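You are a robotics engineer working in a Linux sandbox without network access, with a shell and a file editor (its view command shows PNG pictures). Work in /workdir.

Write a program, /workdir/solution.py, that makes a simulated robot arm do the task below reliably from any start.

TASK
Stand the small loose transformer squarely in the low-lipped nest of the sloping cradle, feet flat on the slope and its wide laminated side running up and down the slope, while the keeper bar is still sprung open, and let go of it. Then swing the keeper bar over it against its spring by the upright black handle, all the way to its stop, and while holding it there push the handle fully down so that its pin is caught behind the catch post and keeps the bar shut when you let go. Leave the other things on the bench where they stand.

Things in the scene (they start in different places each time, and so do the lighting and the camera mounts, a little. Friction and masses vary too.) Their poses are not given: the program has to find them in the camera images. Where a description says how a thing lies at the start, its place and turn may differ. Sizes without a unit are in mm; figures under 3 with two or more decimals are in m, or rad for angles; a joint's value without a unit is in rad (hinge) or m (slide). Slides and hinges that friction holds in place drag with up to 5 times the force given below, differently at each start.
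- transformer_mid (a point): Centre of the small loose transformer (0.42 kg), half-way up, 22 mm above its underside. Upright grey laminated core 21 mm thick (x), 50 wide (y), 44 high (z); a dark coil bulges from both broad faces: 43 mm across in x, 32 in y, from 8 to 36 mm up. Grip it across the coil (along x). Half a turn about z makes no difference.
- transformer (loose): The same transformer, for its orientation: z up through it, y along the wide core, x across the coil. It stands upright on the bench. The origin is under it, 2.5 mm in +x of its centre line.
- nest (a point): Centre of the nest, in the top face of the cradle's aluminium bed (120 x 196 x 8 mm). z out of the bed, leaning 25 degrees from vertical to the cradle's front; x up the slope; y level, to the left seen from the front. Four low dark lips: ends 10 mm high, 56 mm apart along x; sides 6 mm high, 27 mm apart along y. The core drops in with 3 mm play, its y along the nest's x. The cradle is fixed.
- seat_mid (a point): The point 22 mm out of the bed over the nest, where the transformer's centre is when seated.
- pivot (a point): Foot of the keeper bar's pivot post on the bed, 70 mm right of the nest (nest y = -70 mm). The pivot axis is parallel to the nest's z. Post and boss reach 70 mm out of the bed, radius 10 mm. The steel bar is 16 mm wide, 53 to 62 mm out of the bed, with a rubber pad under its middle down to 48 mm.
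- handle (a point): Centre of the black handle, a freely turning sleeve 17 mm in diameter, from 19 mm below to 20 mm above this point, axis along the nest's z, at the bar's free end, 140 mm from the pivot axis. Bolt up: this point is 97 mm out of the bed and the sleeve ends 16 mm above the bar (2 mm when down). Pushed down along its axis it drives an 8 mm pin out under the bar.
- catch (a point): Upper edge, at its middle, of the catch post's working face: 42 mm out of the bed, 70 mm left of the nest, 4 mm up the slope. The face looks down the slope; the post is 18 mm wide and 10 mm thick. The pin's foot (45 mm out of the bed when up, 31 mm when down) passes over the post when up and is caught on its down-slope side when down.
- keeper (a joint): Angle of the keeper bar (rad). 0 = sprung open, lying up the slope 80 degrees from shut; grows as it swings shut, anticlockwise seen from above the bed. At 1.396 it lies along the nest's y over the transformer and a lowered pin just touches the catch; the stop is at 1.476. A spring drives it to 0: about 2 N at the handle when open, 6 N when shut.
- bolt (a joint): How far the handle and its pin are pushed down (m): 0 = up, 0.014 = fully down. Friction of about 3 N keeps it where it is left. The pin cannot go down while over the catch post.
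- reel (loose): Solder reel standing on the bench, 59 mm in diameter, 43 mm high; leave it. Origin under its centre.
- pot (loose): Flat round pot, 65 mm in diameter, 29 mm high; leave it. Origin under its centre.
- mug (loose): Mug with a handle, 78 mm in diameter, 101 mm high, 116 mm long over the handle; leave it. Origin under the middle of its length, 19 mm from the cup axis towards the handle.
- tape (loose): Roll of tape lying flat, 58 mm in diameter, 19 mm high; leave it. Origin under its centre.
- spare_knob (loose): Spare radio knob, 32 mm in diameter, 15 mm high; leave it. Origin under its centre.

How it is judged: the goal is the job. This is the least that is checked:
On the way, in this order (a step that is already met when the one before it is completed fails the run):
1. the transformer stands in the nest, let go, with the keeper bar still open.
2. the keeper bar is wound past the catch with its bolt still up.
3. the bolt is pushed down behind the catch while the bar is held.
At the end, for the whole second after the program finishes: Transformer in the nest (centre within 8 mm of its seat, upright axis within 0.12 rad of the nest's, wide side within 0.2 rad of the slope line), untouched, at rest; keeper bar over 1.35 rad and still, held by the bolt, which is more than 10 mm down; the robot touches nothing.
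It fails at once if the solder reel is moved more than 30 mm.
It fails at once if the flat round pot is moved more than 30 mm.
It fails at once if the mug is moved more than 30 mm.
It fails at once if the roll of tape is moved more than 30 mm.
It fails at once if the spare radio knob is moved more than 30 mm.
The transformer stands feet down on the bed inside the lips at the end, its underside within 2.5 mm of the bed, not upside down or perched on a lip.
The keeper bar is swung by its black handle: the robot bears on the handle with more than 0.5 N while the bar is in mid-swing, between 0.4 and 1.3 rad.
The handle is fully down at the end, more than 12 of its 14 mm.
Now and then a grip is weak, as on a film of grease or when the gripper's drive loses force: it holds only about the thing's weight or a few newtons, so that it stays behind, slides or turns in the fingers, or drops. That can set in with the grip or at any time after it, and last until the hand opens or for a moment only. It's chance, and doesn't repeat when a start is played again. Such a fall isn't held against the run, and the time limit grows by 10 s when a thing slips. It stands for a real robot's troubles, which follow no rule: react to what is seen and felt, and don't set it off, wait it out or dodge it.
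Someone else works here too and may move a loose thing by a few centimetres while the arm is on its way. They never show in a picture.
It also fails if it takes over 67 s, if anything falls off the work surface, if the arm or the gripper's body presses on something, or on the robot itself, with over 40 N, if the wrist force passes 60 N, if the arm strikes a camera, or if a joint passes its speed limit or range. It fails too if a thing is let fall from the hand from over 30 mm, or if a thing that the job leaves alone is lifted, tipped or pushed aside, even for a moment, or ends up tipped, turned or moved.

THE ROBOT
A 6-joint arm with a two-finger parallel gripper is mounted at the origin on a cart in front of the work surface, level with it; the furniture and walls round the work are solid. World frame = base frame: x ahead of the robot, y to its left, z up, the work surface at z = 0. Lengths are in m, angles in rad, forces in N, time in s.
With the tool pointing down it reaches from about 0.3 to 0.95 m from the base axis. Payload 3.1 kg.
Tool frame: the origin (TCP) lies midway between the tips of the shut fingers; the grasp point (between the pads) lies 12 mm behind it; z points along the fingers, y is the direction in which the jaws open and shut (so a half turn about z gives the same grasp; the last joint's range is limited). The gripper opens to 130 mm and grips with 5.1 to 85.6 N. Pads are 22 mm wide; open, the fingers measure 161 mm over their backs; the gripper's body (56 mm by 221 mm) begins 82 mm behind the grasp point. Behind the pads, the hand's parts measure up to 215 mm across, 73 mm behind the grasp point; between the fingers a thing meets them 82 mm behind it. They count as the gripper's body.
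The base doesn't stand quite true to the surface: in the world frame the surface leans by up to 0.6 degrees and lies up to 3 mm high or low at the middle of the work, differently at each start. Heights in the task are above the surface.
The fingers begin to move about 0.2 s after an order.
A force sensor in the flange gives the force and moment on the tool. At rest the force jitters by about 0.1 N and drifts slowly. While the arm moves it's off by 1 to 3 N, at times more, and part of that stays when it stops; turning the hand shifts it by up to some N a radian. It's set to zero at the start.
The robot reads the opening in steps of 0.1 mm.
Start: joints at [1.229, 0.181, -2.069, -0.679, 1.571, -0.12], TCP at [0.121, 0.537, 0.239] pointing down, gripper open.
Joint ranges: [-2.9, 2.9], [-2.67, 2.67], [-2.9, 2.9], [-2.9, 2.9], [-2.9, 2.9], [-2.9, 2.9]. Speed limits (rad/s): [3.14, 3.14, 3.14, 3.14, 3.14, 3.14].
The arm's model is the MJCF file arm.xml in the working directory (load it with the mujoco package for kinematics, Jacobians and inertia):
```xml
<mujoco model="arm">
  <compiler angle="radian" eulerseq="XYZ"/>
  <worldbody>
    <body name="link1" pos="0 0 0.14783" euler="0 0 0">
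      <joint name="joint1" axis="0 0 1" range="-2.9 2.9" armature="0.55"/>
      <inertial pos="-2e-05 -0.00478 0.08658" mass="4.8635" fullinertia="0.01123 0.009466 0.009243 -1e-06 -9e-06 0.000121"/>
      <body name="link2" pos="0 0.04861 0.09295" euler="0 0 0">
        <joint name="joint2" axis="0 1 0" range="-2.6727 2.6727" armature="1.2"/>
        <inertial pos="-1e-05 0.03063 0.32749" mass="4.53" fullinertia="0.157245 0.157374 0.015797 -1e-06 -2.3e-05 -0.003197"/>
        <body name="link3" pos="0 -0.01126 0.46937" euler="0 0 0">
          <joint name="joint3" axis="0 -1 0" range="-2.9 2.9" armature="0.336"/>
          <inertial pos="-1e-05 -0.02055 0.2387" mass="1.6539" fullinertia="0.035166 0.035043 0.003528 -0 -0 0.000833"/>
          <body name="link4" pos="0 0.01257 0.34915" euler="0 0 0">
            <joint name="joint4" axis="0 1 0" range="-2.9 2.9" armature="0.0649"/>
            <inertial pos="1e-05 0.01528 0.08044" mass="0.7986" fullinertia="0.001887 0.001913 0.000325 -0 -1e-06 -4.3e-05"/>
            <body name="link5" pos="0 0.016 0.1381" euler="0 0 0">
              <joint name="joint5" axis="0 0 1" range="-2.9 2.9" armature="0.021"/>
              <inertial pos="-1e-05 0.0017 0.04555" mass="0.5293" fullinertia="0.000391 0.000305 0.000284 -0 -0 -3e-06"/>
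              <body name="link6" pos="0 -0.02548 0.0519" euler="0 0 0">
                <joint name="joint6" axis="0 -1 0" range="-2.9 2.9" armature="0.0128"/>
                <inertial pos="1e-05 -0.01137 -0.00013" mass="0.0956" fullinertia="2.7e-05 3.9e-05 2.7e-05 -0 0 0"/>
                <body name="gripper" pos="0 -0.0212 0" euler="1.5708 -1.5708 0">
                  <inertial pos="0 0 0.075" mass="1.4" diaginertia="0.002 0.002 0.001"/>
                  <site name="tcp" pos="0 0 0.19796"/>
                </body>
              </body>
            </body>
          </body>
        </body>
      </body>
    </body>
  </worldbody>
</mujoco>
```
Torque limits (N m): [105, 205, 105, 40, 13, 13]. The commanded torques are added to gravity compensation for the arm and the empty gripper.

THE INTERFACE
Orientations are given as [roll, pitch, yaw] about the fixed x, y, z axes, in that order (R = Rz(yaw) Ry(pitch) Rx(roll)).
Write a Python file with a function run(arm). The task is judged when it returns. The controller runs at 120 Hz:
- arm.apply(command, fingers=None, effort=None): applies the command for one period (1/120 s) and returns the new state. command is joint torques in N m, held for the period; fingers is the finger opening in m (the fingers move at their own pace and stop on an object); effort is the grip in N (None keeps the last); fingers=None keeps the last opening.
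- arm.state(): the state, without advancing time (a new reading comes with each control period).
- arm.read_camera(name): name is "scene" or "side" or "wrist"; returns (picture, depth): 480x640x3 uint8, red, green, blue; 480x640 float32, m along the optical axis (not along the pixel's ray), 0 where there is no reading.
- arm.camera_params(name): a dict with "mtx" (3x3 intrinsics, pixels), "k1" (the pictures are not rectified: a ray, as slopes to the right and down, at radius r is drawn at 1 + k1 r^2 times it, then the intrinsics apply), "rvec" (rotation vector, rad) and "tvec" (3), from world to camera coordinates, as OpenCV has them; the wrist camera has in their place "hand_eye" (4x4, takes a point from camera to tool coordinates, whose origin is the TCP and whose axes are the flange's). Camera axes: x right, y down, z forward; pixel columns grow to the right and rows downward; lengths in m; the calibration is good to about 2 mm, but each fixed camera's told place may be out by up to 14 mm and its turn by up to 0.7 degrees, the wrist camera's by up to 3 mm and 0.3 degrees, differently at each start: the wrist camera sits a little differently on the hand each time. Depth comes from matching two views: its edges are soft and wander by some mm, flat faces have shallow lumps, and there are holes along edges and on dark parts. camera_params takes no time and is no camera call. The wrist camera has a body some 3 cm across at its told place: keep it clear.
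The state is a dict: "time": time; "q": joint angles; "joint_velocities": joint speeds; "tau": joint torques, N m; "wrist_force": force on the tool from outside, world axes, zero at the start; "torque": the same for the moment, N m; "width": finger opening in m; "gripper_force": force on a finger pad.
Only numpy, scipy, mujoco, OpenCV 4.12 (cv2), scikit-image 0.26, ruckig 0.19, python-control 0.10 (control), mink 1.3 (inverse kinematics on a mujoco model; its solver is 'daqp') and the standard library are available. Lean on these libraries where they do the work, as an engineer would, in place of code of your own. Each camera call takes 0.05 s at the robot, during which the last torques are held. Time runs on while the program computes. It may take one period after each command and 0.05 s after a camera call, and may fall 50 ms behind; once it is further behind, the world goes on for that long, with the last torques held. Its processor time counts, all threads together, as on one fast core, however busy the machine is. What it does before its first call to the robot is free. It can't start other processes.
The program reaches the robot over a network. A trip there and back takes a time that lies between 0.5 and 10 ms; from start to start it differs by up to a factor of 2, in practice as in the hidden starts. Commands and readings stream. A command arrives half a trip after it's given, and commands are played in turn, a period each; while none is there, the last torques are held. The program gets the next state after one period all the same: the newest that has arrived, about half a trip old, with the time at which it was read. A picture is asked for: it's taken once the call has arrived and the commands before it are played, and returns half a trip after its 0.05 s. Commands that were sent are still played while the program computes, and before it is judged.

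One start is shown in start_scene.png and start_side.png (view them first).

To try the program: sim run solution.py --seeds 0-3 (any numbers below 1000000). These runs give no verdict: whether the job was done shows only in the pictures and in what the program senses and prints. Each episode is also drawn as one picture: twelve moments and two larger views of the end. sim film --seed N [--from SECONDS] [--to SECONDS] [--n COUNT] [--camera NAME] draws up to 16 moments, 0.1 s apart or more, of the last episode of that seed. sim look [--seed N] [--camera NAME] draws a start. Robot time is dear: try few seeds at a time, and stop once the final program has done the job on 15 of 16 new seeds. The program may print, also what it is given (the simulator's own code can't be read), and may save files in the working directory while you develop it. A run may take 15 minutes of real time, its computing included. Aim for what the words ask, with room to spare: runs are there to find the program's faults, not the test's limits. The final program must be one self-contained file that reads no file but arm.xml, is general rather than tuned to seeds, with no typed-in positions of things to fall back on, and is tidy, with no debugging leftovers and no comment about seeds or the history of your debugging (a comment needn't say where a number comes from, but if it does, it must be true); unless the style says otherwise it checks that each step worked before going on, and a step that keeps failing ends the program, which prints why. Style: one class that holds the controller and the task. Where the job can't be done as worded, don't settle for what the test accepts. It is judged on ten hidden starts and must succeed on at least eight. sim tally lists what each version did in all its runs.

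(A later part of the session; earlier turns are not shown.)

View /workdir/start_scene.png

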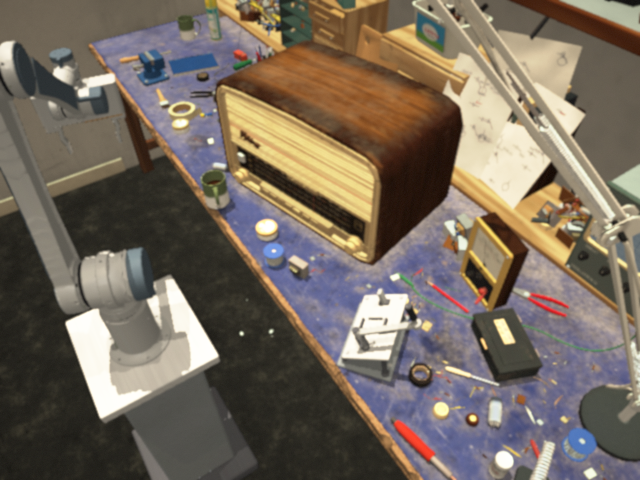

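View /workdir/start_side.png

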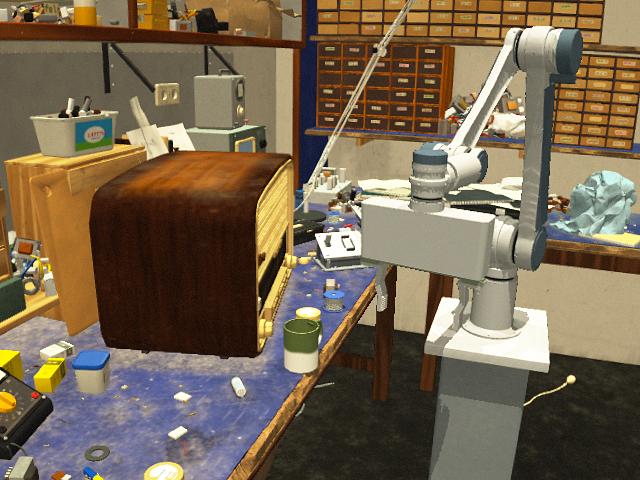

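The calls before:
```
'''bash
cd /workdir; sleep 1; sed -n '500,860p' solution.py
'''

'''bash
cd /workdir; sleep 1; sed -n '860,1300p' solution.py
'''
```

```text
                               valid=valid, hand=hand, colours=picture[valid], points=to_world(pose, in_camera[valid]))

    @staticmethod
    def fit_bench(points, tolerances=(12 * MM, 4 * MM, 2 * MM)):
        ahead = points[(points[:, 0] > 0.3) & (np.hypot(points[:, 0], points[:, 1]) < 0.95)]
        centre, normal = refine_plane(ahead[::5], np.zeros(3), Z, tolerances)
        return axes(normal, X, centre)

    def remember(self, view, transformer=None):
        """Bring the map of obstacles up to date: what the view covers replaces what was there."""
        if transformer is not None:
            self.obstacles = self.obstacles[transformer_distance(transformer, self.obstacles) > 14 * MM]
        local = to_local(view.pose, self.obstacles)
        column, row = project(view.camera, local).T
        inside = (column >= 0) & (column < 640) & (row >= 0) & (row < 480)
        pixel = row[inside], column[inside]
        covered = np.zeros(len(local), bool)
        covered[inside] = view.valid[pixel] & (local[inside, 2] < view.depth[pixel] + 10 * MM)
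        self.obstacles = self.obstacles[~covered]
        self.add_to_map(view.points[::3])

    def add_to_map(self, points):
        points = points[(points[:, 0] > 0.28) & (np.linalg.norm(points, axis=1) < 1.0)]
        height = to_local(self.bench, points)[:, 2]
        self.bench_points = thin(np.vstack([self.bench_points, points[np.abs(height) < 4 * MM]]), 10 * MM)
        obstacles = thin(np.vstack([points[(height > 10 * MM) & (height < 0.6)], self.obstacles]), 6 * MM)
        if self.nest is not None:
            in_lips = box_distance(to_local(self.nest, obstacles), np.array([38, 22, 14]) * MM) < 0
            obstacles = obstacles[~in_lips]
        self.obstacles = obstacles

    def find_bed(self, points, bench, tolerance):
        """The cradle's bed as the largest patch with its slope; x points up the slope."""
        up = bench[:3, 2]
        height = to_local(bench, points)[:, 2]
        points = points[(height > 25 * MM) & (height < 0.13) & (points[:, 0] > 0.28)
                        & (np.linalg.norm(points, axis=1) < 0.85)]
        plane = len(points) > 200 and largest_plane(
            points, 0.11, tolerance, 400, lambda normal: abs(np.arccos(normal @ up) - SLOPE) < 0.1)
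        return axes(plane[1], up, plane[0]) if plane else None

    def find_nest(self, view):
        """The nest's pose from a close view: the bed's plane, then the lips' pattern within it."""
        bed = self.find_bed(view.points[::4], self.fit_bench(view.points),
                            1.5 * MM)
        if bed is None:
            return None
        local = to_local(bed, view.points)
        local = local[(np.abs(local[:, :2]).max(axis=1) < 80 * MM) & (np.abs(local[:, 2] - 5 * MM) < 9 * MM)]
        cell, edges = 0.5 * MM, np.linspace(-80 * MM, 80 * MM, 321)
        total, count = (ndimage.gaussian_filter(np.histogram2d(*local[:, :2].T, edges, weights=w)[0], 2)
                        for w in (local[:, 2] / MM, None))
        relief = total / np.maximum(count, 0.02)
        grid = np.mgrid[-85:85, -55:55].transpose(1, 2, 0) * cell + cell / 2
        pattern = sum(np.all(np.abs(grid - centre[:2]) < half[:2], axis=2) * half[2] for centre, half in LIPS)
        pattern = ndimage.gaussian_filter(pattern / MM, 3)
        match = cv2.matchTemplate(np.float32(relief), np.float32(pattern), cv2.TM_CCOEFF_NORMED)
        if match.max() < 0.7:
            return None
        peak = np.array(ndimage.center_of_mass(np.maximum(match - match.max() + 0.05, 0)))
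        return bed @ shift(np.r_[edges[0] + (peak + np.array(pattern.shape) / 2) * cell, 0])

    def over_bed(self, points):
        plan = to_local(axes(self.bench[:3, 2], self.nest[:3, 0], self.nest[:3, 3]), points)
        return (np.abs(plan[..., 0]) < 72 * MM) & (np.abs(plan[..., 1]) < 108 * MM)

    def support(self, pose):
        """The normal of what a thing at `pose` rests on."""
        return (self.nest if self.over_bed(pose[:3, 3]) else self.bench)[:3, 2]

    def ground_gap(self, pose):
        """How far the transformer's lowest corner is above the bench."""
        return self.lowest_point(pose, [(0, CORE), (0, COIL - 1 * MM)])

    def unrest(self, pose):
        """By how much, beyond measuring error, a pose away from the cradle misses the bench."""
        return 0.0 if self.over_bed(pose[:3, 3]) else max(abs(self.ground_gap(pose) - MM) - 2.5 * MM, 0.0)

    def loose_points(self, points):
        """The points that belong to neither bench nor cradle, and their height over either."""
        height = to_local(self.bench, points)[:, 2]
        points, height = points[height > 5 * MM], height[height > 5 * MM]
        local = to_local(self.nest, points)
        over_bed = self.over_bed(points)
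        bar = to_local(self.bar_frame(0.0), points) - np.array([75, 0, 85]) * MM
        cradle = (box_distance(bar, np.array([80, 13, 42]) * MM) < 4 * MM) | over_bed & (
            (local[:, 2] < 4 * MM) | (boxes_distance(local, np.vstack([LIPS, POSTS])) < 3.5 * MM))
        return points[~cradle], np.where(over_bed, local[:, 2], height)[~cradle]

    @staticmethod
    def rough_fit(points, guess, reach):
        """Pull the transformer's shape onto those of the points that are within `reach` of it."""
        points = points[transformer_distance(guess, points) < reach]
        if len(points) < 30:
            return guess
        sample = points[::len(points) // 300 + 1]
        fit = least_squares(lambda x: transformer_distance(nudge(guess, x), sample) / MM, np.zeros(6),
                            loss="cauchy", f_scale=2.0, max_nfev=10, xtol=1e-2, ftol=1e-2)
        return nudge(guess, fit.x)

    def fine_fit(self, view, guess, steps):
        """Match a drawn depth picture of the transformer to the real one; returns pose and score."""
        centre = to_local(view.pose, guess[:3, 3])
        pixel = centre[2] / view.camera.matrix[0, 0]
        reach, stride = int(42 * MM / pixel), max(1, round(0.75 * MM / pixel))
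        column, row = np.clip(project(view.camera, centre[None])[0], 0, (639, 479))
        window = np.s_[max(row - reach, 0):row + reach:stride, max(column - reach, 0):column + reach:stride]
        rays, depth = view.camera.rays[window], view.depth[window]
        far = centre[2] + 8 * MM
        usable = (depth > centre[2] - 40 * MM) & ~view.hand[window]
        seen = np.minimum(np.where(depth > 0, depth, cv2.medianBlur(depth, 5)), far)
        spread = 1 * MM + 1.5 / stride * np.hypot(*np.gradient(cv2.GaussianBlur(seen, (0, 0), 1.5)))
        # The camera shows things a little too wide across the line of sight, and with soft edges.
        sight = to_local(guess, view.pose[:3, 3])
        swell = 1.7 * pixel * (1 - sight ** 2 / (sight @ sight))

        def draw(x):
            eye = np.float32(np.linalg.inv(nudge(guess, x)) @ view.pose)
            inverse = 1 / (np.tensordot(eye[:3, :3], rays, (1, 2)) + 1e-9)
            drawn = np.full(depth.shape, far + 15 * MM, np.float32)
            for half in (CORE + swell, COIL_SEEN + swell):
                middle = -eye[:3, 3, None, None] * inverse
                extent = np.float32(half)[:, None, None] * np.abs(inverse)
                enter, leave = (middle - extent).max(axis=0), (middle + extent).min(axis=0)
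                drawn = np.where(enter < leave, np.minimum(drawn, enter), drawn)
            return np.minimum(cv2.GaussianBlur(drawn, (0, 0), max(1.7 / stride, 0.7)), far)

        def misfit(x):
            return ((draw(x) - seen) / spread)[usable]

        def slopes(x):
            return np.column_stack([(misfit(x + step) - misfit(x - step)) / 1.4 for step in 0.7 * np.eye(6)])
        x = np.zeros(6)
        for _ in range(steps):
            residual = misfit(x)
            jacobian = slopes(x)
            weighted = jacobian.T / (1 + (residual / 3) ** 2 + np.sum(jacobian ** 2, axis=1) / 20)
            x -= np.clip(np.linalg.solve(weighted @ jacobian + np.eye(6), weighted @ residual), -2, 2)
        drawn = draw(x)
        shape = cv2.dilate(np.uint8(drawn < far), np.ones((9, 9), np.uint8)) > 0
        counted = (shape & (np.minimum(drawn, seen) < far))[usable]
        return nudge(guess, x), np.sum(np.abs(misfit(x))[counted] < 2.2) / max(counted.sum(), 600)

    def track_transformer(self, view, guess):
        """The transformer's pose if it is seen close to `guess`, otherwise None."""
        pose, score = self.fine_fit(view, guess, 5)
        points = view.points[np.linalg.norm(view.points - guess[:3, 3], axis=1) < 60 * MM]
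        for reach in (8 * MM, 25 * MM):
            if score < SURE_FIT:
                again = self.fine_fit(view, self.rough_fit(self.loose_points(points)[0], guess, reach), 5)
                pose, score = max((pose, score), again, key=lambda fit: fit[1])
        return pose if score > GOOD_FIT else None

    def detect_transformer(self, view):
        """The transformer's pose, however it lies and wherever it is in the view, or None."""
        red, _, blue = view.colours[::2].T.astype(int)
        points, height = self.loose_points(view.points[::2][blue < 1.25 * red + 10])    # not the blue reel
        tops, tall = points[(height > 33 * MM) & (height < 62 * MM)], points[height > 68 * MM]
        if len(tall):
            apart = cKDTree(thin(tall, 3 * MM)[:, :2]).query(tops[:, :2], distance_upper_bound=6 * MM)[0]
            tops = tops[np.isinf(apart)]
        guesses = []
        for top in clusters(tops, 3 * MM):
            plane = len(top) > 80 and np.ptp(top, axis=0).max() < 0.1 and largest_plane(top, 40 * MM, MM, 60)
            if not plane:
                continue
            near = points[np.linalg.norm(points - plane[0], axis=1) < 60 * MM]
            face = axes(plane[1], X + 0.01 * Y, plane[0])
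            flat = to_local(face, top)
            flat = max(clusters(flat[np.abs(flat[:, 2]) < 1.5 * MM], 2.5 * MM), key=len)
            middle, _, angle = cv2.minAreaRect(np.float32(flat[:, :2] / MM))
            face = face @ shift(np.r_[middle, 0] * MM) @ turn(Z * np.radians(angle))
            sides = ((np.zeros(3), CORE[2]), (X * np.pi / 2, CORE[1]), (Y * np.pi / 2, COIL_SEEN[0]),
                     (Y * np.pi / 2, CORE[0]))
            for (side, depth), spin in itertools.product(sides, (0, np.pi / 2)):
                guess = face @ shift(-Z * depth) @ turn(Z * spin) @ turn(side)
                guesses.append(self.rough_fit(near, guess, 8 * MM))

        def graded(guess, steps):
            pose, score = self.fine_fit(view, guess, steps)
            score -= 0.03 * min(self.unrest(pose) / MM, 4)
            return pose, score
        guesses.sort(key=lambda guess: -graded(guess, 0)[1])
        pose, score = max((graded(guess, 4) for guess in guesses[:4]), key=lambda fit: fit[1], default=(None, 0))
        return pose if score > GOOD_FIT else None

    def orient(self, view, pose, before):
        """Choose among the shape's four like poses: the bright solder tags are on +x, near the top."""
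        local = to_local(pose, to_world(view.pose, view.camera.rays * view.depth[..., None]))
        coil = np.all(np.abs(local) < np.array([28, 14, 16]) * MM, axis=2) & (np.abs(local[..., 0]) > 13 * MM)
        coil &= ~view.hand
        local, (red, _, blue) = local[coil], view.picture[coil].T.astype(int)
        dark = np.median(red) if len(red) else 255
        tags = local[(np.abs(local[:, 0]) > 18.5 * MM) & (red > 1.5 * dark) & (red > blue + 25)]
        # Tags that cannot be seen are on the far side.
        x, _, z = np.median(tags, axis=0) if len(tags) > 20 else -to_local(pose, view.pose[:3, 3]) * X
        if x < 0:
            pose = pose @ turn(Z * np.pi)
        flipped = pose @ turn(X * np.pi)
        standing = abs(pose[2, 2]) > 0.5
        if abs(z) > 5 * MM and (self.tumbled or not standing):
            return pose if z > 0 else flipped
        if standing and not self.tumbled:
            return pose if pose[2, 2] > 0 else flipped
        return min(pose, flipped, key=lambda option: angle_between(option, before) - option[:3, 2] @ before[:3, 2])

    def locate(self, view, before=None):
        """Find the transformer in a view, and bring the map up to date."""
        pose = None if before is None else self.track_transformer(view, before)
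        if pose is None or self.unrest(pose) > 0:
            pose = self.detect_transformer(view)
            if pose is not None:
                self.say(f"transformer seen at {pose[:3, 3].round(3)}")
        if pose is not None:
            pose = self.orient(view, pose, np.eye(4) if before is None else before)
            if pose[2, 2] > np.cos(0.1) and not self.over_bed(pose[:3, 3]):
                pose = axes(self.bench[:3, 2], pose[:3, 0], pose[:3, 3])
        self.remember(view, pose)
        return pose

    def find_handle(self, view):
        """The bar's angle and the height of the handle's top out of the bed, or None."""
        local = to_local(self.nest, view.points) - PIVOT
        ring = np.abs(np.hypot(local[:, 0], local[:, 1]) - BAR_LENGTH) < 11 * MM
        local = local[ring & (local[:, 0] > -30 * MM) & (local[:, 1] > 0)
                      & (np.abs(local[:, 2] - HANDLE_TOP + 5 * MM) < 14 * MM)]
        if len(local) < 60:
            return None
        top = local[local[:, 2] > np.percentile(local[:, 2], 90) - 3 * MM]
        centre = top.mean(axis=0)
        height = np.median(top[np.linalg.norm((top - centre)[:, :2], axis=1) < 7 * MM, 2])
        return BAR_SHUT - np.arctan2(centre[0], centre[1]), height

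    # ---------------------------------------------------------------- survey

    def viewpoint(self, aims, distance):
        """The first free tool pose that has the attitude of an aim and its origin in full view."""
        centre = to_world(self.hand_eye, np.array([0, -0.12, 1]) * distance)
        for margin, extra, aim in itertools.product((40 * MM, 25 * MM), (0, 0.06), aims):
            pose = aim @ shift(-centre - Z * extra)
            if self.clearance(pose, self.opening, self.obstacles) > margin and self.solve(pose) is not None:
                return pose
        raise RuntimeError(f"no free place from which to look at {aims[0][:3, 3].round(3)}")

    def view_nest(self, spins):
        """Look squarely at the bed, the camera up the slope at a spin of zero, and measure the nest."""
        asides = np.array([(0, 0, 0), (0, -40, 0), (20, -80, 0), (0, 40, 0)]) * MM
        aims = [self.nest @ shift(aside) @ turn(Y * tilt) @ turn(Z * spin) @ turn(X * np.pi)
                for tilt, aside, spin in itertools.product((0, 0.3), asides, spins)]
        for distance in (0.33, 0.38, 0.43):
            self.travel(self.viewpoint(aims, distance))
            view = self.look()
            nest = self.find_nest(view)
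            if nest is not None:
                self.nest = nest
                return view, nest
        raise RuntimeError("the nest's lips are not to be made out")

    def survey(self):
        """Map the bench and measure the nest. Returns the places where the transformer may be."""
        scene = self.look("scene")
        level = np.linalg.inv(self.fit_bench(scene.points, [40 * MM, 20 * MM, 10 * MM, 5 * MM]))
        level[:2, 3] = 0
        points = to_world(level, scene.points)
        rough = self.nest = self.find_bed(points, self.bench, 4 * MM)
        if rough is None:
            raise RuntimeError("the cradle is not in sight")
        self.add_to_map(points)

        # Two views a quarter turn apart also show how far the camera sits from its told place.
        views, nests = zip(self.view_nest((1.6, 1.9, -1.6)), self.view_nest((0.0, 0.4)))
        turned = (views[0].tool - views[1].tool)[:3, :2]
        offset = np.r_[np.linalg.lstsq(turned, (nests[1] - nests[0])[:3, 3], rcond=None)[0], 0]
        if np.linalg.norm(offset) > 9 * MM:
            raise RuntimeError("the two views of the nest disagree")
        self.hand_eye = shift(offset) @ self.hand_eye
        self.nest = shift(views[1].tool[:3, :3] @ offset) @ nests[1]
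        self.bench = self.fit_bench(np.vstack([v.points for v in views]))
        self.say(f"nest at {self.nest[:3, 3].round(4)}; camera offset {(offset / MM).round(1)} mm")

        points = self.register(points, np.vstack([v.points[::10] for v in views]))
        self.obstacles, self.bench_points = np.zeros((2, 0, 3))
        self.berth = ROOMY
        self.add_to_map(points)
        for view in views:
            self.remember(view)
        return self.candidates(points, scene.colours)

    def register(self, points, close_points):
        """Shift the scene camera's levelled points onto the wrist camera's truer ones."""
        points = points + Z * self.bench[2, 3]
        tall = thin(points[(points[:, 2] > 25 * MM) & (np.linalg.norm(points - self.nest[:3, 3], axis=1) < 0.3)], 6 * MM)
        tree = cKDTree(thin(close_points[close_points[:, 2] > 20 * MM], 3 * MM))
        move = np.zeros(3)
        for limit in np.repeat([25 * MM, 12 * MM, 7 * MM], 6):
            distance, index = tree.query(tall + move, distance_upper_bound=limit)
            paired = np.isfinite(distance)
            if paired.any():
                move[:2] += 1.8 * (tree.data[index[paired]] - tall[paired] - move).mean(axis=0)[:2]
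        return points + move

    def candidates(self, points, colours):
        """Where to look: at things of about the transformer's size, the greyest first, then beside them."""
        height = to_local(self.bench, points)[:, 2]
        keep = ((height > 32 * MM) & (height < 0.2) & (points[:, 0] > 0.28)
                & (np.linalg.norm(points, axis=1) < 0.85) & ~self.over_bed(points))
        found = []
        for blob in clusters(np.c_[points, height, colours][keep], 6 * MM):
            top, (red, _, blue) = np.percentile(blob[:, 3], 90), np.median(blob[:, 4:], axis=0)
            if len(blob) > 15 and top < 62 * MM and np.ptp(blob[:, :2], axis=0).max() < 0.16:
                oddness = (blue > red) + abs(red - 190) / 150 + abs(top - 2 * CORE[2]) / (50 * MM)
                found.append((oddness, np.median(blob[:, :3], axis=0)))
        places = [place for _, place in sorted(found, key=lambda entry: entry[0])][:3]
        return [place + Y * aside for aside in (0, 0.12) for place in places]

    def search(self, places, before=None):
        """Look at the places in turn until the transformer is seen; returns its pose."""
        self.opening = FULL_OPENING
        # Leaning back with the picture's long side ahead also shows what stands behind the place.
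        attitudes = [turn(-Y * lean) @ turn(Z * yaw) @ turn(X * np.pi)
                     for lean in (0.25, 0.1, 0.4) for yaw in (-np.pi / 2, np.pi / 2, 0)]
        for place in places:
            self.travel(self.viewpoint([shift(place) @ attitude for attitude in attitudes], 0.36))
            view = self.look()
            self.bench = self.fit_bench(view.points)
            pose = self.locate(view, before)
            if pose is not None:
                return pose
        raise RuntimeError("the transformer is not to be found")

    def search_near(self, before):
        spot = before[:3, 3] * (1, 1, 0) + Z * CORE[2]
        return self.search([spot + Y * aside for aside in (0, -0.12, 0.12, -0.25)], before)

    # ---------------------------------------------------------------- planning a grip

    def obstacles_but(self, pose):
        return self.obstacles[transformer_distance(pose, self.obstacles) > 4 * MM]

    def grips(self, pose):
        """Ways to grip the transformer at `pose`, the plainest first."""
        upright = pose[:3, 2] @ self.support(pose) > 0.98
        now, options = self.tool_pose(), []
        for axis, sign in itertools.product(range(3), (1, -1)):
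            square, across_coil = square_grip(axis, sign), axis == 0
            down = -(pose @ square)[2, :3]
            if abs(down[1]) > 0.5:
                continue
            steepest = 0.0 if upright else np.arctan2(down[0], down[2])
            pitches = [steepest + tilt for tilt in (0, 0.25, -0.25, 0.5, -0.5, 0.75, -0.75)]
            if 0.05 < abs(steepest) < 0.7:
                pitches.append(0.0)
            leans = (0, 0.08, -0.08, 0.16, -0.16, 0.25, -0.25)
            asides = (0, 6 * MM, -6 * MM) if axis != 1 else (0, 3 * MM, -3 * MM)
            turning = 0.15 * angle_between(now, pose @ square @ turn(Y * steepest))
            for pitch, lean, aside, spare in itertools.product(pitches, leans, asides, (28 * MM, 15 * MM)):
                cost = (turning + 4 * abs(lean) + 2 * min(abs(pitch), 0.8) + abs(pitch - steepest)
                        + 0.3 * (aside != 0) + 0.3 * (spare < 20 * MM) + REGRIP_COST * (not across_coil))
                options.append(SimpleNamespace(cost=cost, across_coil=across_coil, square=square, pitch=pitch,
                                               lean=lean, aside=aside, opening=WIDTHS[axis] + spare,
                                               kind=(axis, sign, pitch, lean)))
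```

```text
                                               kind=(axis, sign, pitch, lean)))
        for grip in sorted(options, key=lambda option: option.cost):
            middle = pose @ grip.square @ turn(Y * grip.pitch) @ shift(X * grip.aside)
            grip.pose = middle @ turn(X * grip.lean) @ shift(Z * GRASP_DEPTH)
            rise = shift(Z * max(6 * MM - self.lowest_point(grip.pose, self.finger_boxes(grip.opening)), 0))
            grip.pose = rise @ grip.pose
            # Leaning jaws may or may not pull the transformer square to them.
            tools = [rise @ middle @ shift(Z * GRASP_DEPTH)] + [grip.pose] * (grip.lean != 0)
            grip.holds = [np.linalg.inv(tool) @ pose for tool in tools]
            if rise[2, 3] < 9 * MM:
                yield grip

    def free_spots(self, pose, obstacles):
        """Places well on the bench and clear of other things: near `pose`, and far from tall things."""
        spots = (pose[:3, 3] + np.mgrid[-20:21, -12:13, :1].reshape(3, -1).T * (10 * MM, 20 * MM, 0)) * (1, 1, 0)
        spots = spots[cKDTree(obstacles[:, :2]).query(spots[:, :2], k=3)[0][:, 2] > 48 * MM]
        ring = spots[:, None, :2] + 45 * MM * np.array([(1, 0), (-1, 0), (0, 1), (0, -1)])
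        on_bench = cKDTree(self.bench_points[:, :2]).query(ring)[0] < 12 * MM
        on_bench |= np.linalg.norm(ring - pose[:2, 3], axis=2) < 35 * MM
        spots = spots[on_bench.all(axis=1)]
        elbow_room = cKDTree(obstacles[obstacles[:, 2] > 0.11, :2]).query(spots[:, :2])[0]
        price = np.linalg.norm((spots - pose[:3, 3])[:, :2], axis=1) - 2.5 * np.minimum(elbow_room, 0.16)
        chosen = []
        for spot in spots[np.argsort(price)]:
            if len(chosen) < 5 and all(np.linalg.norm(spot - other) > 45 * MM for other in chosen):
                chosen.append(spot)
        return chosen

    def waystations(self, pose, obstacles):
        """Poses on the bench for a change of grip, with their costs, the cheapest first.

        Either standing, with room for a grip across the coil; or, for a transformer that cannot be
        stood up in one go, lying with room for a slanting grip by which it can.
        """
        rests = [(0, np.eye(4), 0, 0.0)]    # cost, attitude, and the next grip's axis and slant
        if pose[2, 2] < 0.5:
            rests += [(4, turn(side * sign * np.pi / 2), axis, 0.8)
                      for axis, side in enumerate((X, Y)) for sign in (1, -1)]
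        stations = []
        for spot, (cost, attitude, axis, slant), yaw in itertools.product(
                self.free_spots(pose, obstacles), rests, np.arange(12) * np.pi / 6):
            station = shift(spot) @ turn(Z * yaw) @ attitude
            station = shift(-Z * self.ground_gap(station)) @ station
            grips = [shift(Z * slant * 3 * MM) @ station @ square_grip(axis, sign) @ turn(Y * pitch)
                     @ shift(Z * GRASP_DEPTH) for sign in (1, -1) for pitch in {slant, -slant}]
            way = 4 * np.linalg.norm((spot - pose[:3, 3])[:2]) + 0.1 * angle_between(pose, station)
            if way > 0.1 and any(
                    self.room([grip, grip @ shift(-Z * APPROACH), shift(Z * LIFT) @ grip],
                              WIDTHS[axis] + 28 * MM, obstacles) > 14 * MM for grip in grips if grip[2, 2] < 0):
                stations.append((cost + way, station))
        return sorted(stations, key=lambda entry: entry[0])

    def best_target(self, targets, holds, obstacles):
        """The cheapest (cost, pose) at which the hand can put the transformer down and leave it.

        `holds` are the poses in the hand that the transformer may turn out to have.
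        """
        best = np.inf, None
        for cost, target in targets:
            if cost >= best[0]:
                break
            tools = [target @ np.linalg.inv(held) for held in holds]
            stops = [stop for tool in tools for stop in
                     (tool, shift(self.support(target) * HOVER) @ tool, tool @ shift(-Z * APPROACH))]
            gap = tools[0][2, 2] < -0.6 and self.room(stops, self.release_opening(holds[0]), obstacles)
            if gap and cost + crowding(gap) < best[0]:
                best = cost + crowding(gap), target
        return best

    @staticmethod
    def release_opening(held):
        return WIDTHS[np.argmax(np.abs(held[1, :3]))] + 15 * MM

    def seats(self, held):
        """The two seated poses with their costs; best with a steep hand and the camera up the slope."""
        seats = [self.nest @ shift(Z * SEAT_HEIGHT) @ turn(Z * yaw) for yaw in (np.pi / 2, -np.pi / 2)]
        tools = [seat @ np.linalg.inv(held) for seat in seats]
        order = np.argsort([tool[2, 2] - 0.05 * tool[:3, 0] @ self.nest[:3, 0] for tool in tools])
        return [(0.0, seats[order[0]]), (0.5, seats[order[1]])]

    def plan_grip(self, pose):
        """The best grip together with where it takes the transformer: the nest, or a waystation."""
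        obstacles = self.obstacles_but(pose)
        near = obstacles[(np.linalg.norm((obstacles - pose[:3, 3])[:, :2], axis=1) < 0.33) & (obstacles[:, 2] < 0.4)]
        best, best_cost, stations, onward = None, np.inf, None, {}
        for grip in self.grips(pose):
            if grip.cost >= best_cost:
                break
            stops = [grip.pose, grip.pose @ shift(-Z * APPROACH), shift(self.support(pose) * LIFT) @ grip.pose]
            gap = self.room(stops, grip.opening, near)
            cost = grip.cost + crowding(gap)
            if not gap or cost >= best_cost:
                continue
            if grip.kind not in onward:
                extra, target = np.inf, None
                if grip.across_coil and abs(grip.pitch) < 0.6:
                    extra, target = self.best_target(self.seats(grip.holds[0]), grip.holds, obstacles)
                if target is None:
                    stations = self.waystations(pose, near) if stations is None else stations
                    extra, target = self.best_target(stations, grip.holds, near)
                    extra += REGRIP_COST * grip.across_coil
                onward[grip.kind] = extra, target
            extra, grip.target = onward[grip.kind]
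            if cost + extra < best_cost:
                best, best_cost = grip, cost + extra
                grip.gap = gap
        if best is None:
            raise RuntimeError("there is no room to grip the transformer")
        return best

    # ---------------------------------------------------------------- the transformer

    def approach(self, pose):
        """Bring the open fingers round the transformer. Returns its pose and the grip, or no grip."""
        grip = self.plan_grip(pose)
        for _ in range(4):
            self.opening = grip.opening
            self.travel(grip.pose @ shift(-Z * APPROACH))
            before, pose = pose, self.locate(self.look(), pose)
            if pose is None:
                return before, None
            grip.pose = pose @ np.linalg.inv(before) @ grip.pose
            if (np.linalg.norm((pose - before)[:3, 3]) < 6 * MM and angle_between(pose, before) < 0.12
                    and self.room([grip.pose], grip.opening, self.obstacles_but(pose))):
                break
            grip = self.plan_grip(pose)
        else:
            return pose, None
        if self.slide([grip.pose @ shift(-Z * 45 * MM), grip.pose], 0.09, self.force_watch(8.0)):
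            seen = self.track_transformer(self.look(), pose)
            if seen is not None and np.linalg.norm((seen - pose)[:3, 3]) < 4 * MM:
                return seen, grip
        self.say("the transformer is not squarely between the fingers")
        self.withdraw()
        return pose, None

    def measure_held(self):
        """Update the transformer's pose in the hand. Returns how far it has slid; inf if unseen."""
        view = self.look()
        seen = self.track_transformer(view, view.tool @ self.held)
        if seen is None:
            return np.inf
        before, self.held = self.held, np.linalg.inv(view.tool) @ seen
        # Closing jaws may centre and square it; sliding and turning in the plane of the pads is slip.
        turned = Rotation.from_matrix(self.held[:3, :3] @ before[:3, :3].T).as_rotvec()[1]
        slid = np.linalg.norm((self.held - before)[(0, 2), 3]) + abs(turned) * 20 * MM
        return slid

    def hand_is_empty(self):
        return self.state["width"] < 2 * CORE[0] - 5 * MM

    def let_go(self, opening):
        self.held, self.load = None, np.zeros(3)
        self.set_fingers(max(opening, min(self.state["width"] + 12 * MM, FULL_OPENING)))
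        self.withdraw()

    def lift(self, pose, grip):
        """Close the fingers and lift. If the transformer slips, put it back and return False."""
        self.held = np.linalg.inv(self.tool_pose()) @ pose
        self.set_fingers(0.0)
        self.load = Z * WEIGHT
        up = self.support(pose)
        for height, speed in ((14 * MM, 0.1), (LIFT, 0.2)):
            free = self.slide([shift(up * height) @ grip.pose], speed)
            if self.hand_is_empty() or self.measure_held() > 4 * MM or self.weak_time > 0.4 or not free:
                break
        else:
            self.obstacles = self.obstacles[transformer_distance(pose, self.obstacles) > 6 * MM]
            self.tumbled = False
            return True
        self.say("the grip on the transformer is not firm; putting it back")
        if not self.hand_is_empty():
            self.slide([grip.pose], 0.06, self.force_watch(8.0, up))
        self.let_go(grip.opening)
        return False

    def is_seated(self, pose):
        local = np.linalg.inv(self.nest) @ pose
        x, y, z = local[:3, 3]
        return (max(abs(x), abs(y)) < 5 * MM and -2 * MM < z - SEAT_HEIGHT < 3.5 * MM
                and local[2, 2] > np.cos(0.07) and abs(local[0, 0]) < 0.15)

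    def put_down(self, target, start):
        """Carry the transformer to `target`, lower it to contact and let go. Returns where it was left."""
        targets = self.seats(self.held) if self.over_bed(target[:3, 3]) else [(0.0, target)]
        target = self.best_target(targets, [self.held], self.obstacles)[1]
        if target is None:
            self.say("it sits too crookedly in the hand; setting it down for another grip")
            target = self.best_target(self.waystations(start, self.obstacles), [self.held], self.obstacles)[1]
        target = start if target is None else target
        to_nest = self.is_seated(target)
        up = self.support(target)
        carried = self.travel(shift(up * HOVER) @ target @ np.linalg.inv(self.held), 0.35, self.hand_is_empty)
        for attempt in range(3):
            if self.hand_is_empty():
                self.say("the transformer has slipped out of the hand")
                self.tumbled = not carried
                break
            self.measure_held()
            tool = target @ np.linalg.inv(self.held)
            self.slide([shift(up * 15 * MM) @ tool], 0.06)
            self.hold(0.1)
            self.slide([shift(-up * 5 * MM) @ tool], 0.025, self.force_watch(7.0, up))
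            if not to_nest or self.measure_held() == np.inf or self.is_seated(self.tool_pose() @ self.held):
                break
            self.say("the transformer is caught on a lip")
            if attempt < 2:
                self.slide([shift(up * 20 * MM) @ self.tool_pose()], 0.06)
        left = self.tool_pose() @ self.held
        self.let_go(self.release_opening(self.held))
        return left

    def seat_transformer(self, places):
        pose = self.search(places)
        for _ in range(6):
            pose, grip = self.approach(pose)
            if grip is not None and self.lift(pose, grip):
                pose = self.put_down(grip.target, pose)
            seen = self.locate(self.look(), pose)
            pose = self.search_near(pose) if seen is None else seen
            if self.is_seated(pose):
                self.say("the transformer stands in the nest")
                return
        raise RuntimeError("the transformer could not be seated")

    # ---------------------------------------------------------------- the keeper bar

    def bar_frame(self, angle):
        """Frame at the foot of the pivot with x along the bar."""
        return self.nest @ shift(PIVOT) @ turn(Z * (angle - BAR_SHUT + np.pi / 2))

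    def handle_grasp(self, angle, bolt):
        """Tool pose on the handle, in the style chosen for the swing."""
        *twists, pitch = self.swing_style
        return (self.bar_frame(angle) @ shift((BAR_LENGTH, 0, HANDLE_GRIP_HEIGHT - bolt))
                @ turn(Z * np.interp(angle, (0, BAR_STOP), twists)) @ turn(X * np.pi)
                @ turn(Y * pitch) @ shift(Z * GRASP_DEPTH))

    def plan_swing(self):
        """Choose the hand's twist against the bar, open and shut, and its pitch about the jaws.

        Best is a hand square to the bed with one finger flat behind the handle.
        """
        local = to_local(self.nest, self.obstacles) - np.array([50, 0, 30]) * MM
        gap = box_distance(local, np.array([115, 100, 100]) * MM)
        obstacles = self.obstacles[(gap > 0) & (gap < 0.3)]
        stops = [(BAR_STOP, 20 * MM), *((angle, 0) for angle in np.linspace(BAR_STOP, 0, 8)), (0, -APPROACH)]
        skews = (0, 0.35, -0.35, 0.7, -0.7)
        options = [(abs(first) + 2 * abs(last) + 4 * abs(pitch) + 0.2 * flip, (flip + first, flip + last, pitch))
                   for flip, first, last, pitch in itertools.product((0, np.pi), skews, skews,
                                                                     (0, 0.2, -0.2, 0.35, -0.35, 0.5, -0.5))]
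        best, best_cost = None, np.inf
        for cost, self.swing_style in sorted(options):
            if cost >= best_cost:
                break
            poses = [self.handle_grasp(*stop) for stop in stops]
            gap = self.room([self.handle_grasp(BAR_SHUT, 0) @ shift(-Z * APPROACH), *poses], HANDLE_OPENING, obstacles)
            cost += crowding(gap - 10 * MM)
            if gap and cost < best_cost and np.abs(np.diff([self.solve(p) for p in poses], axis=0)).max() < 2:
                best, best_cost = self.swing_style, cost
        if best is None:
            raise RuntimeError("there is no room to swing the keeper bar")
        self.swing_style = best

    def felt_keeper(self):
        """The bar's angle and the bolt's depth, were the handle where it is meant to be in the hand."""
        x, y, z = to_local(self.nest, to_world(self.tool_pose(), -Z * GRASP_DEPTH)) - PIVOT
        return BAR_SHUT - np.arctan2(x, y), HANDLE_GRIP_HEIGHT - z

    def swing(self, end, bolt, speed, watch):
        """Move the gripped handle along its arc, bearing the spring's pull."""
        def bear_spring():
            angle = self.felt_keeper()[0]
            self.load = self.bar_frame(angle)[:3, 1] * np.interp(angle, (0, BAR_SHUT), (2.0, 6.0))
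            return watch()
        start = self.felt_keeper()[0]
        angles = np.linspace(start, end, int(abs(end - start) / 0.08) + 2)[1:]
        return self.slide([self.handle_grasp(a, bolt) for a in angles], speed, bear_spring)

    def read_keeper(self):
        """The bar's angle and the bolt's depth as the camera sees them, or None."""
        seen = self.find_handle(self.look())
        if seen is None:
            return None
        self.raised_top = max(self.raised_top, seen[1])
        self.say(f"keeper at {seen[0]:.3f} rad, bolt {(self.raised_top - seen[1]) / MM:.1f} mm down")
        return seen[0], self.raised_top - seen[1]

    def grip_handle(self, angle, bolt, limit):
        """Move the open fingers round the handle and close them. Returns True if they have it."""
        if not self.slide([self.handle_grasp(angle, bolt)], 0.1, self.force_watch(limit)):
            return False
        self.set_fingers(0.0)
        return not self.handle_is_lost()

    def handle_is_lost(self):
        return self.state["width"] < HANDLE_WIDTH - 6 * MM

    def bolt_at_stop(self):
        """Press the bar on to its stop and push the handle down there. Returns what is seen after."""
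        up, depth = self.nest[:3, 2], self.felt_keeper()[1]
        met = self.force_watch(8.0, -self.bar_frame(BAR_STOP)[:3, 1])
        self.swing(BAR_STOP + 0.06, depth, 0.025, lambda: met() or self.state["width"] > HANDLE_WIDTH + 5 * MM)
        seen = self.read_keeper()
        if seen is None or seen[0] < BAR_STOP - 0.025 or self.state["width"] > HANDLE_WIDTH + 3 * MM:
            return seen
        angle, depth = self.felt_keeper()
        stroke = BOLT_TRAVEL - seen[1] + 3.5 * MM
        self.slide([self.handle_grasp(angle + 0.02, depth + push) for push in (0, stroke)], 0.025,
                   self.force_watch(33.0, up))
        return self.read_keeper()

    def wind_and_bolt(self):
        """Swing the gripped handle to the stop, push it down, and ease the bar back to where it rests."""
        if self.felt_keeper()[0] < BAR_SHUT - 0.1:
            jam = self.force_watch(30.0)
            # A slight upward pull keeps the pin above the catch post.
            self.swing(BAR_STOP - 0.06, -1.5 * MM, 0.14, lambda: jam() or self.handle_is_lost())
        for attempt in range(3):
            seen = None if self.handle_is_lost() else self.bolt_at_stop()
            if seen is None or seen[0] < BAR_SHUT - 0.1 or seen[1] > BOLT_DOWN or attempt == 2:
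                break
            self.say("the handle slips; gripping it afresh with a finger still behind it")
            self.swing(BAR_STOP - 0.01, self.felt_keeper()[1], 0.05, self.force_watch(25.0))
            self.set_fingers(HANDLE_WIDTH + 10 * MM)
            if not self.grip_handle(BAR_STOP - 0.01, seen[1], 25.0):
                break
        if not self.handle_is_lost():
            caught = seen is not None and seen[1] > BOLT_TRAVEL / 2
            self.swing(BAR_SHUT + 0.01 if caught else 0.0, self.felt_keeper()[1], 0.04 if caught else 0.1,
                       self.force_watch(18.0))

    def latch_keeper(self):
        self.plan_swing()
        self.opening = HANDLE_OPENING
        seen = None
        for _ in range(4):
            if seen is None or abs(seen[0] - self.felt_keeper()[0]) > 0.1:
                self.travel(self.handle_grasp(0.0 if seen is None else seen[0], -APPROACH))
                seen = self.read_keeper()
            if seen is None:
                raise RuntimeError("the handle is not in sight")
            if self.grip_handle(*seen, 10.0):
                self.wind_and_bolt()
            self.let_go(HANDLE_OPENING)
            seen = self.read_keeper()
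            if seen is not None and seen[0] > BAR_SHUT - 0.04 and seen[1] > BOLT_DOWN:
                return
        raise RuntimeError("the keeper bar could not be latched")

    def run(self):
        try:
            self.seat_transformer(self.survey())
            self.latch_keeper()
            self.say("done")
        except RuntimeError as reason:
            self.say(f"giving up: {reason}")
        self.rest()


def run(arm):
    KeeperJob(arm).run()
```

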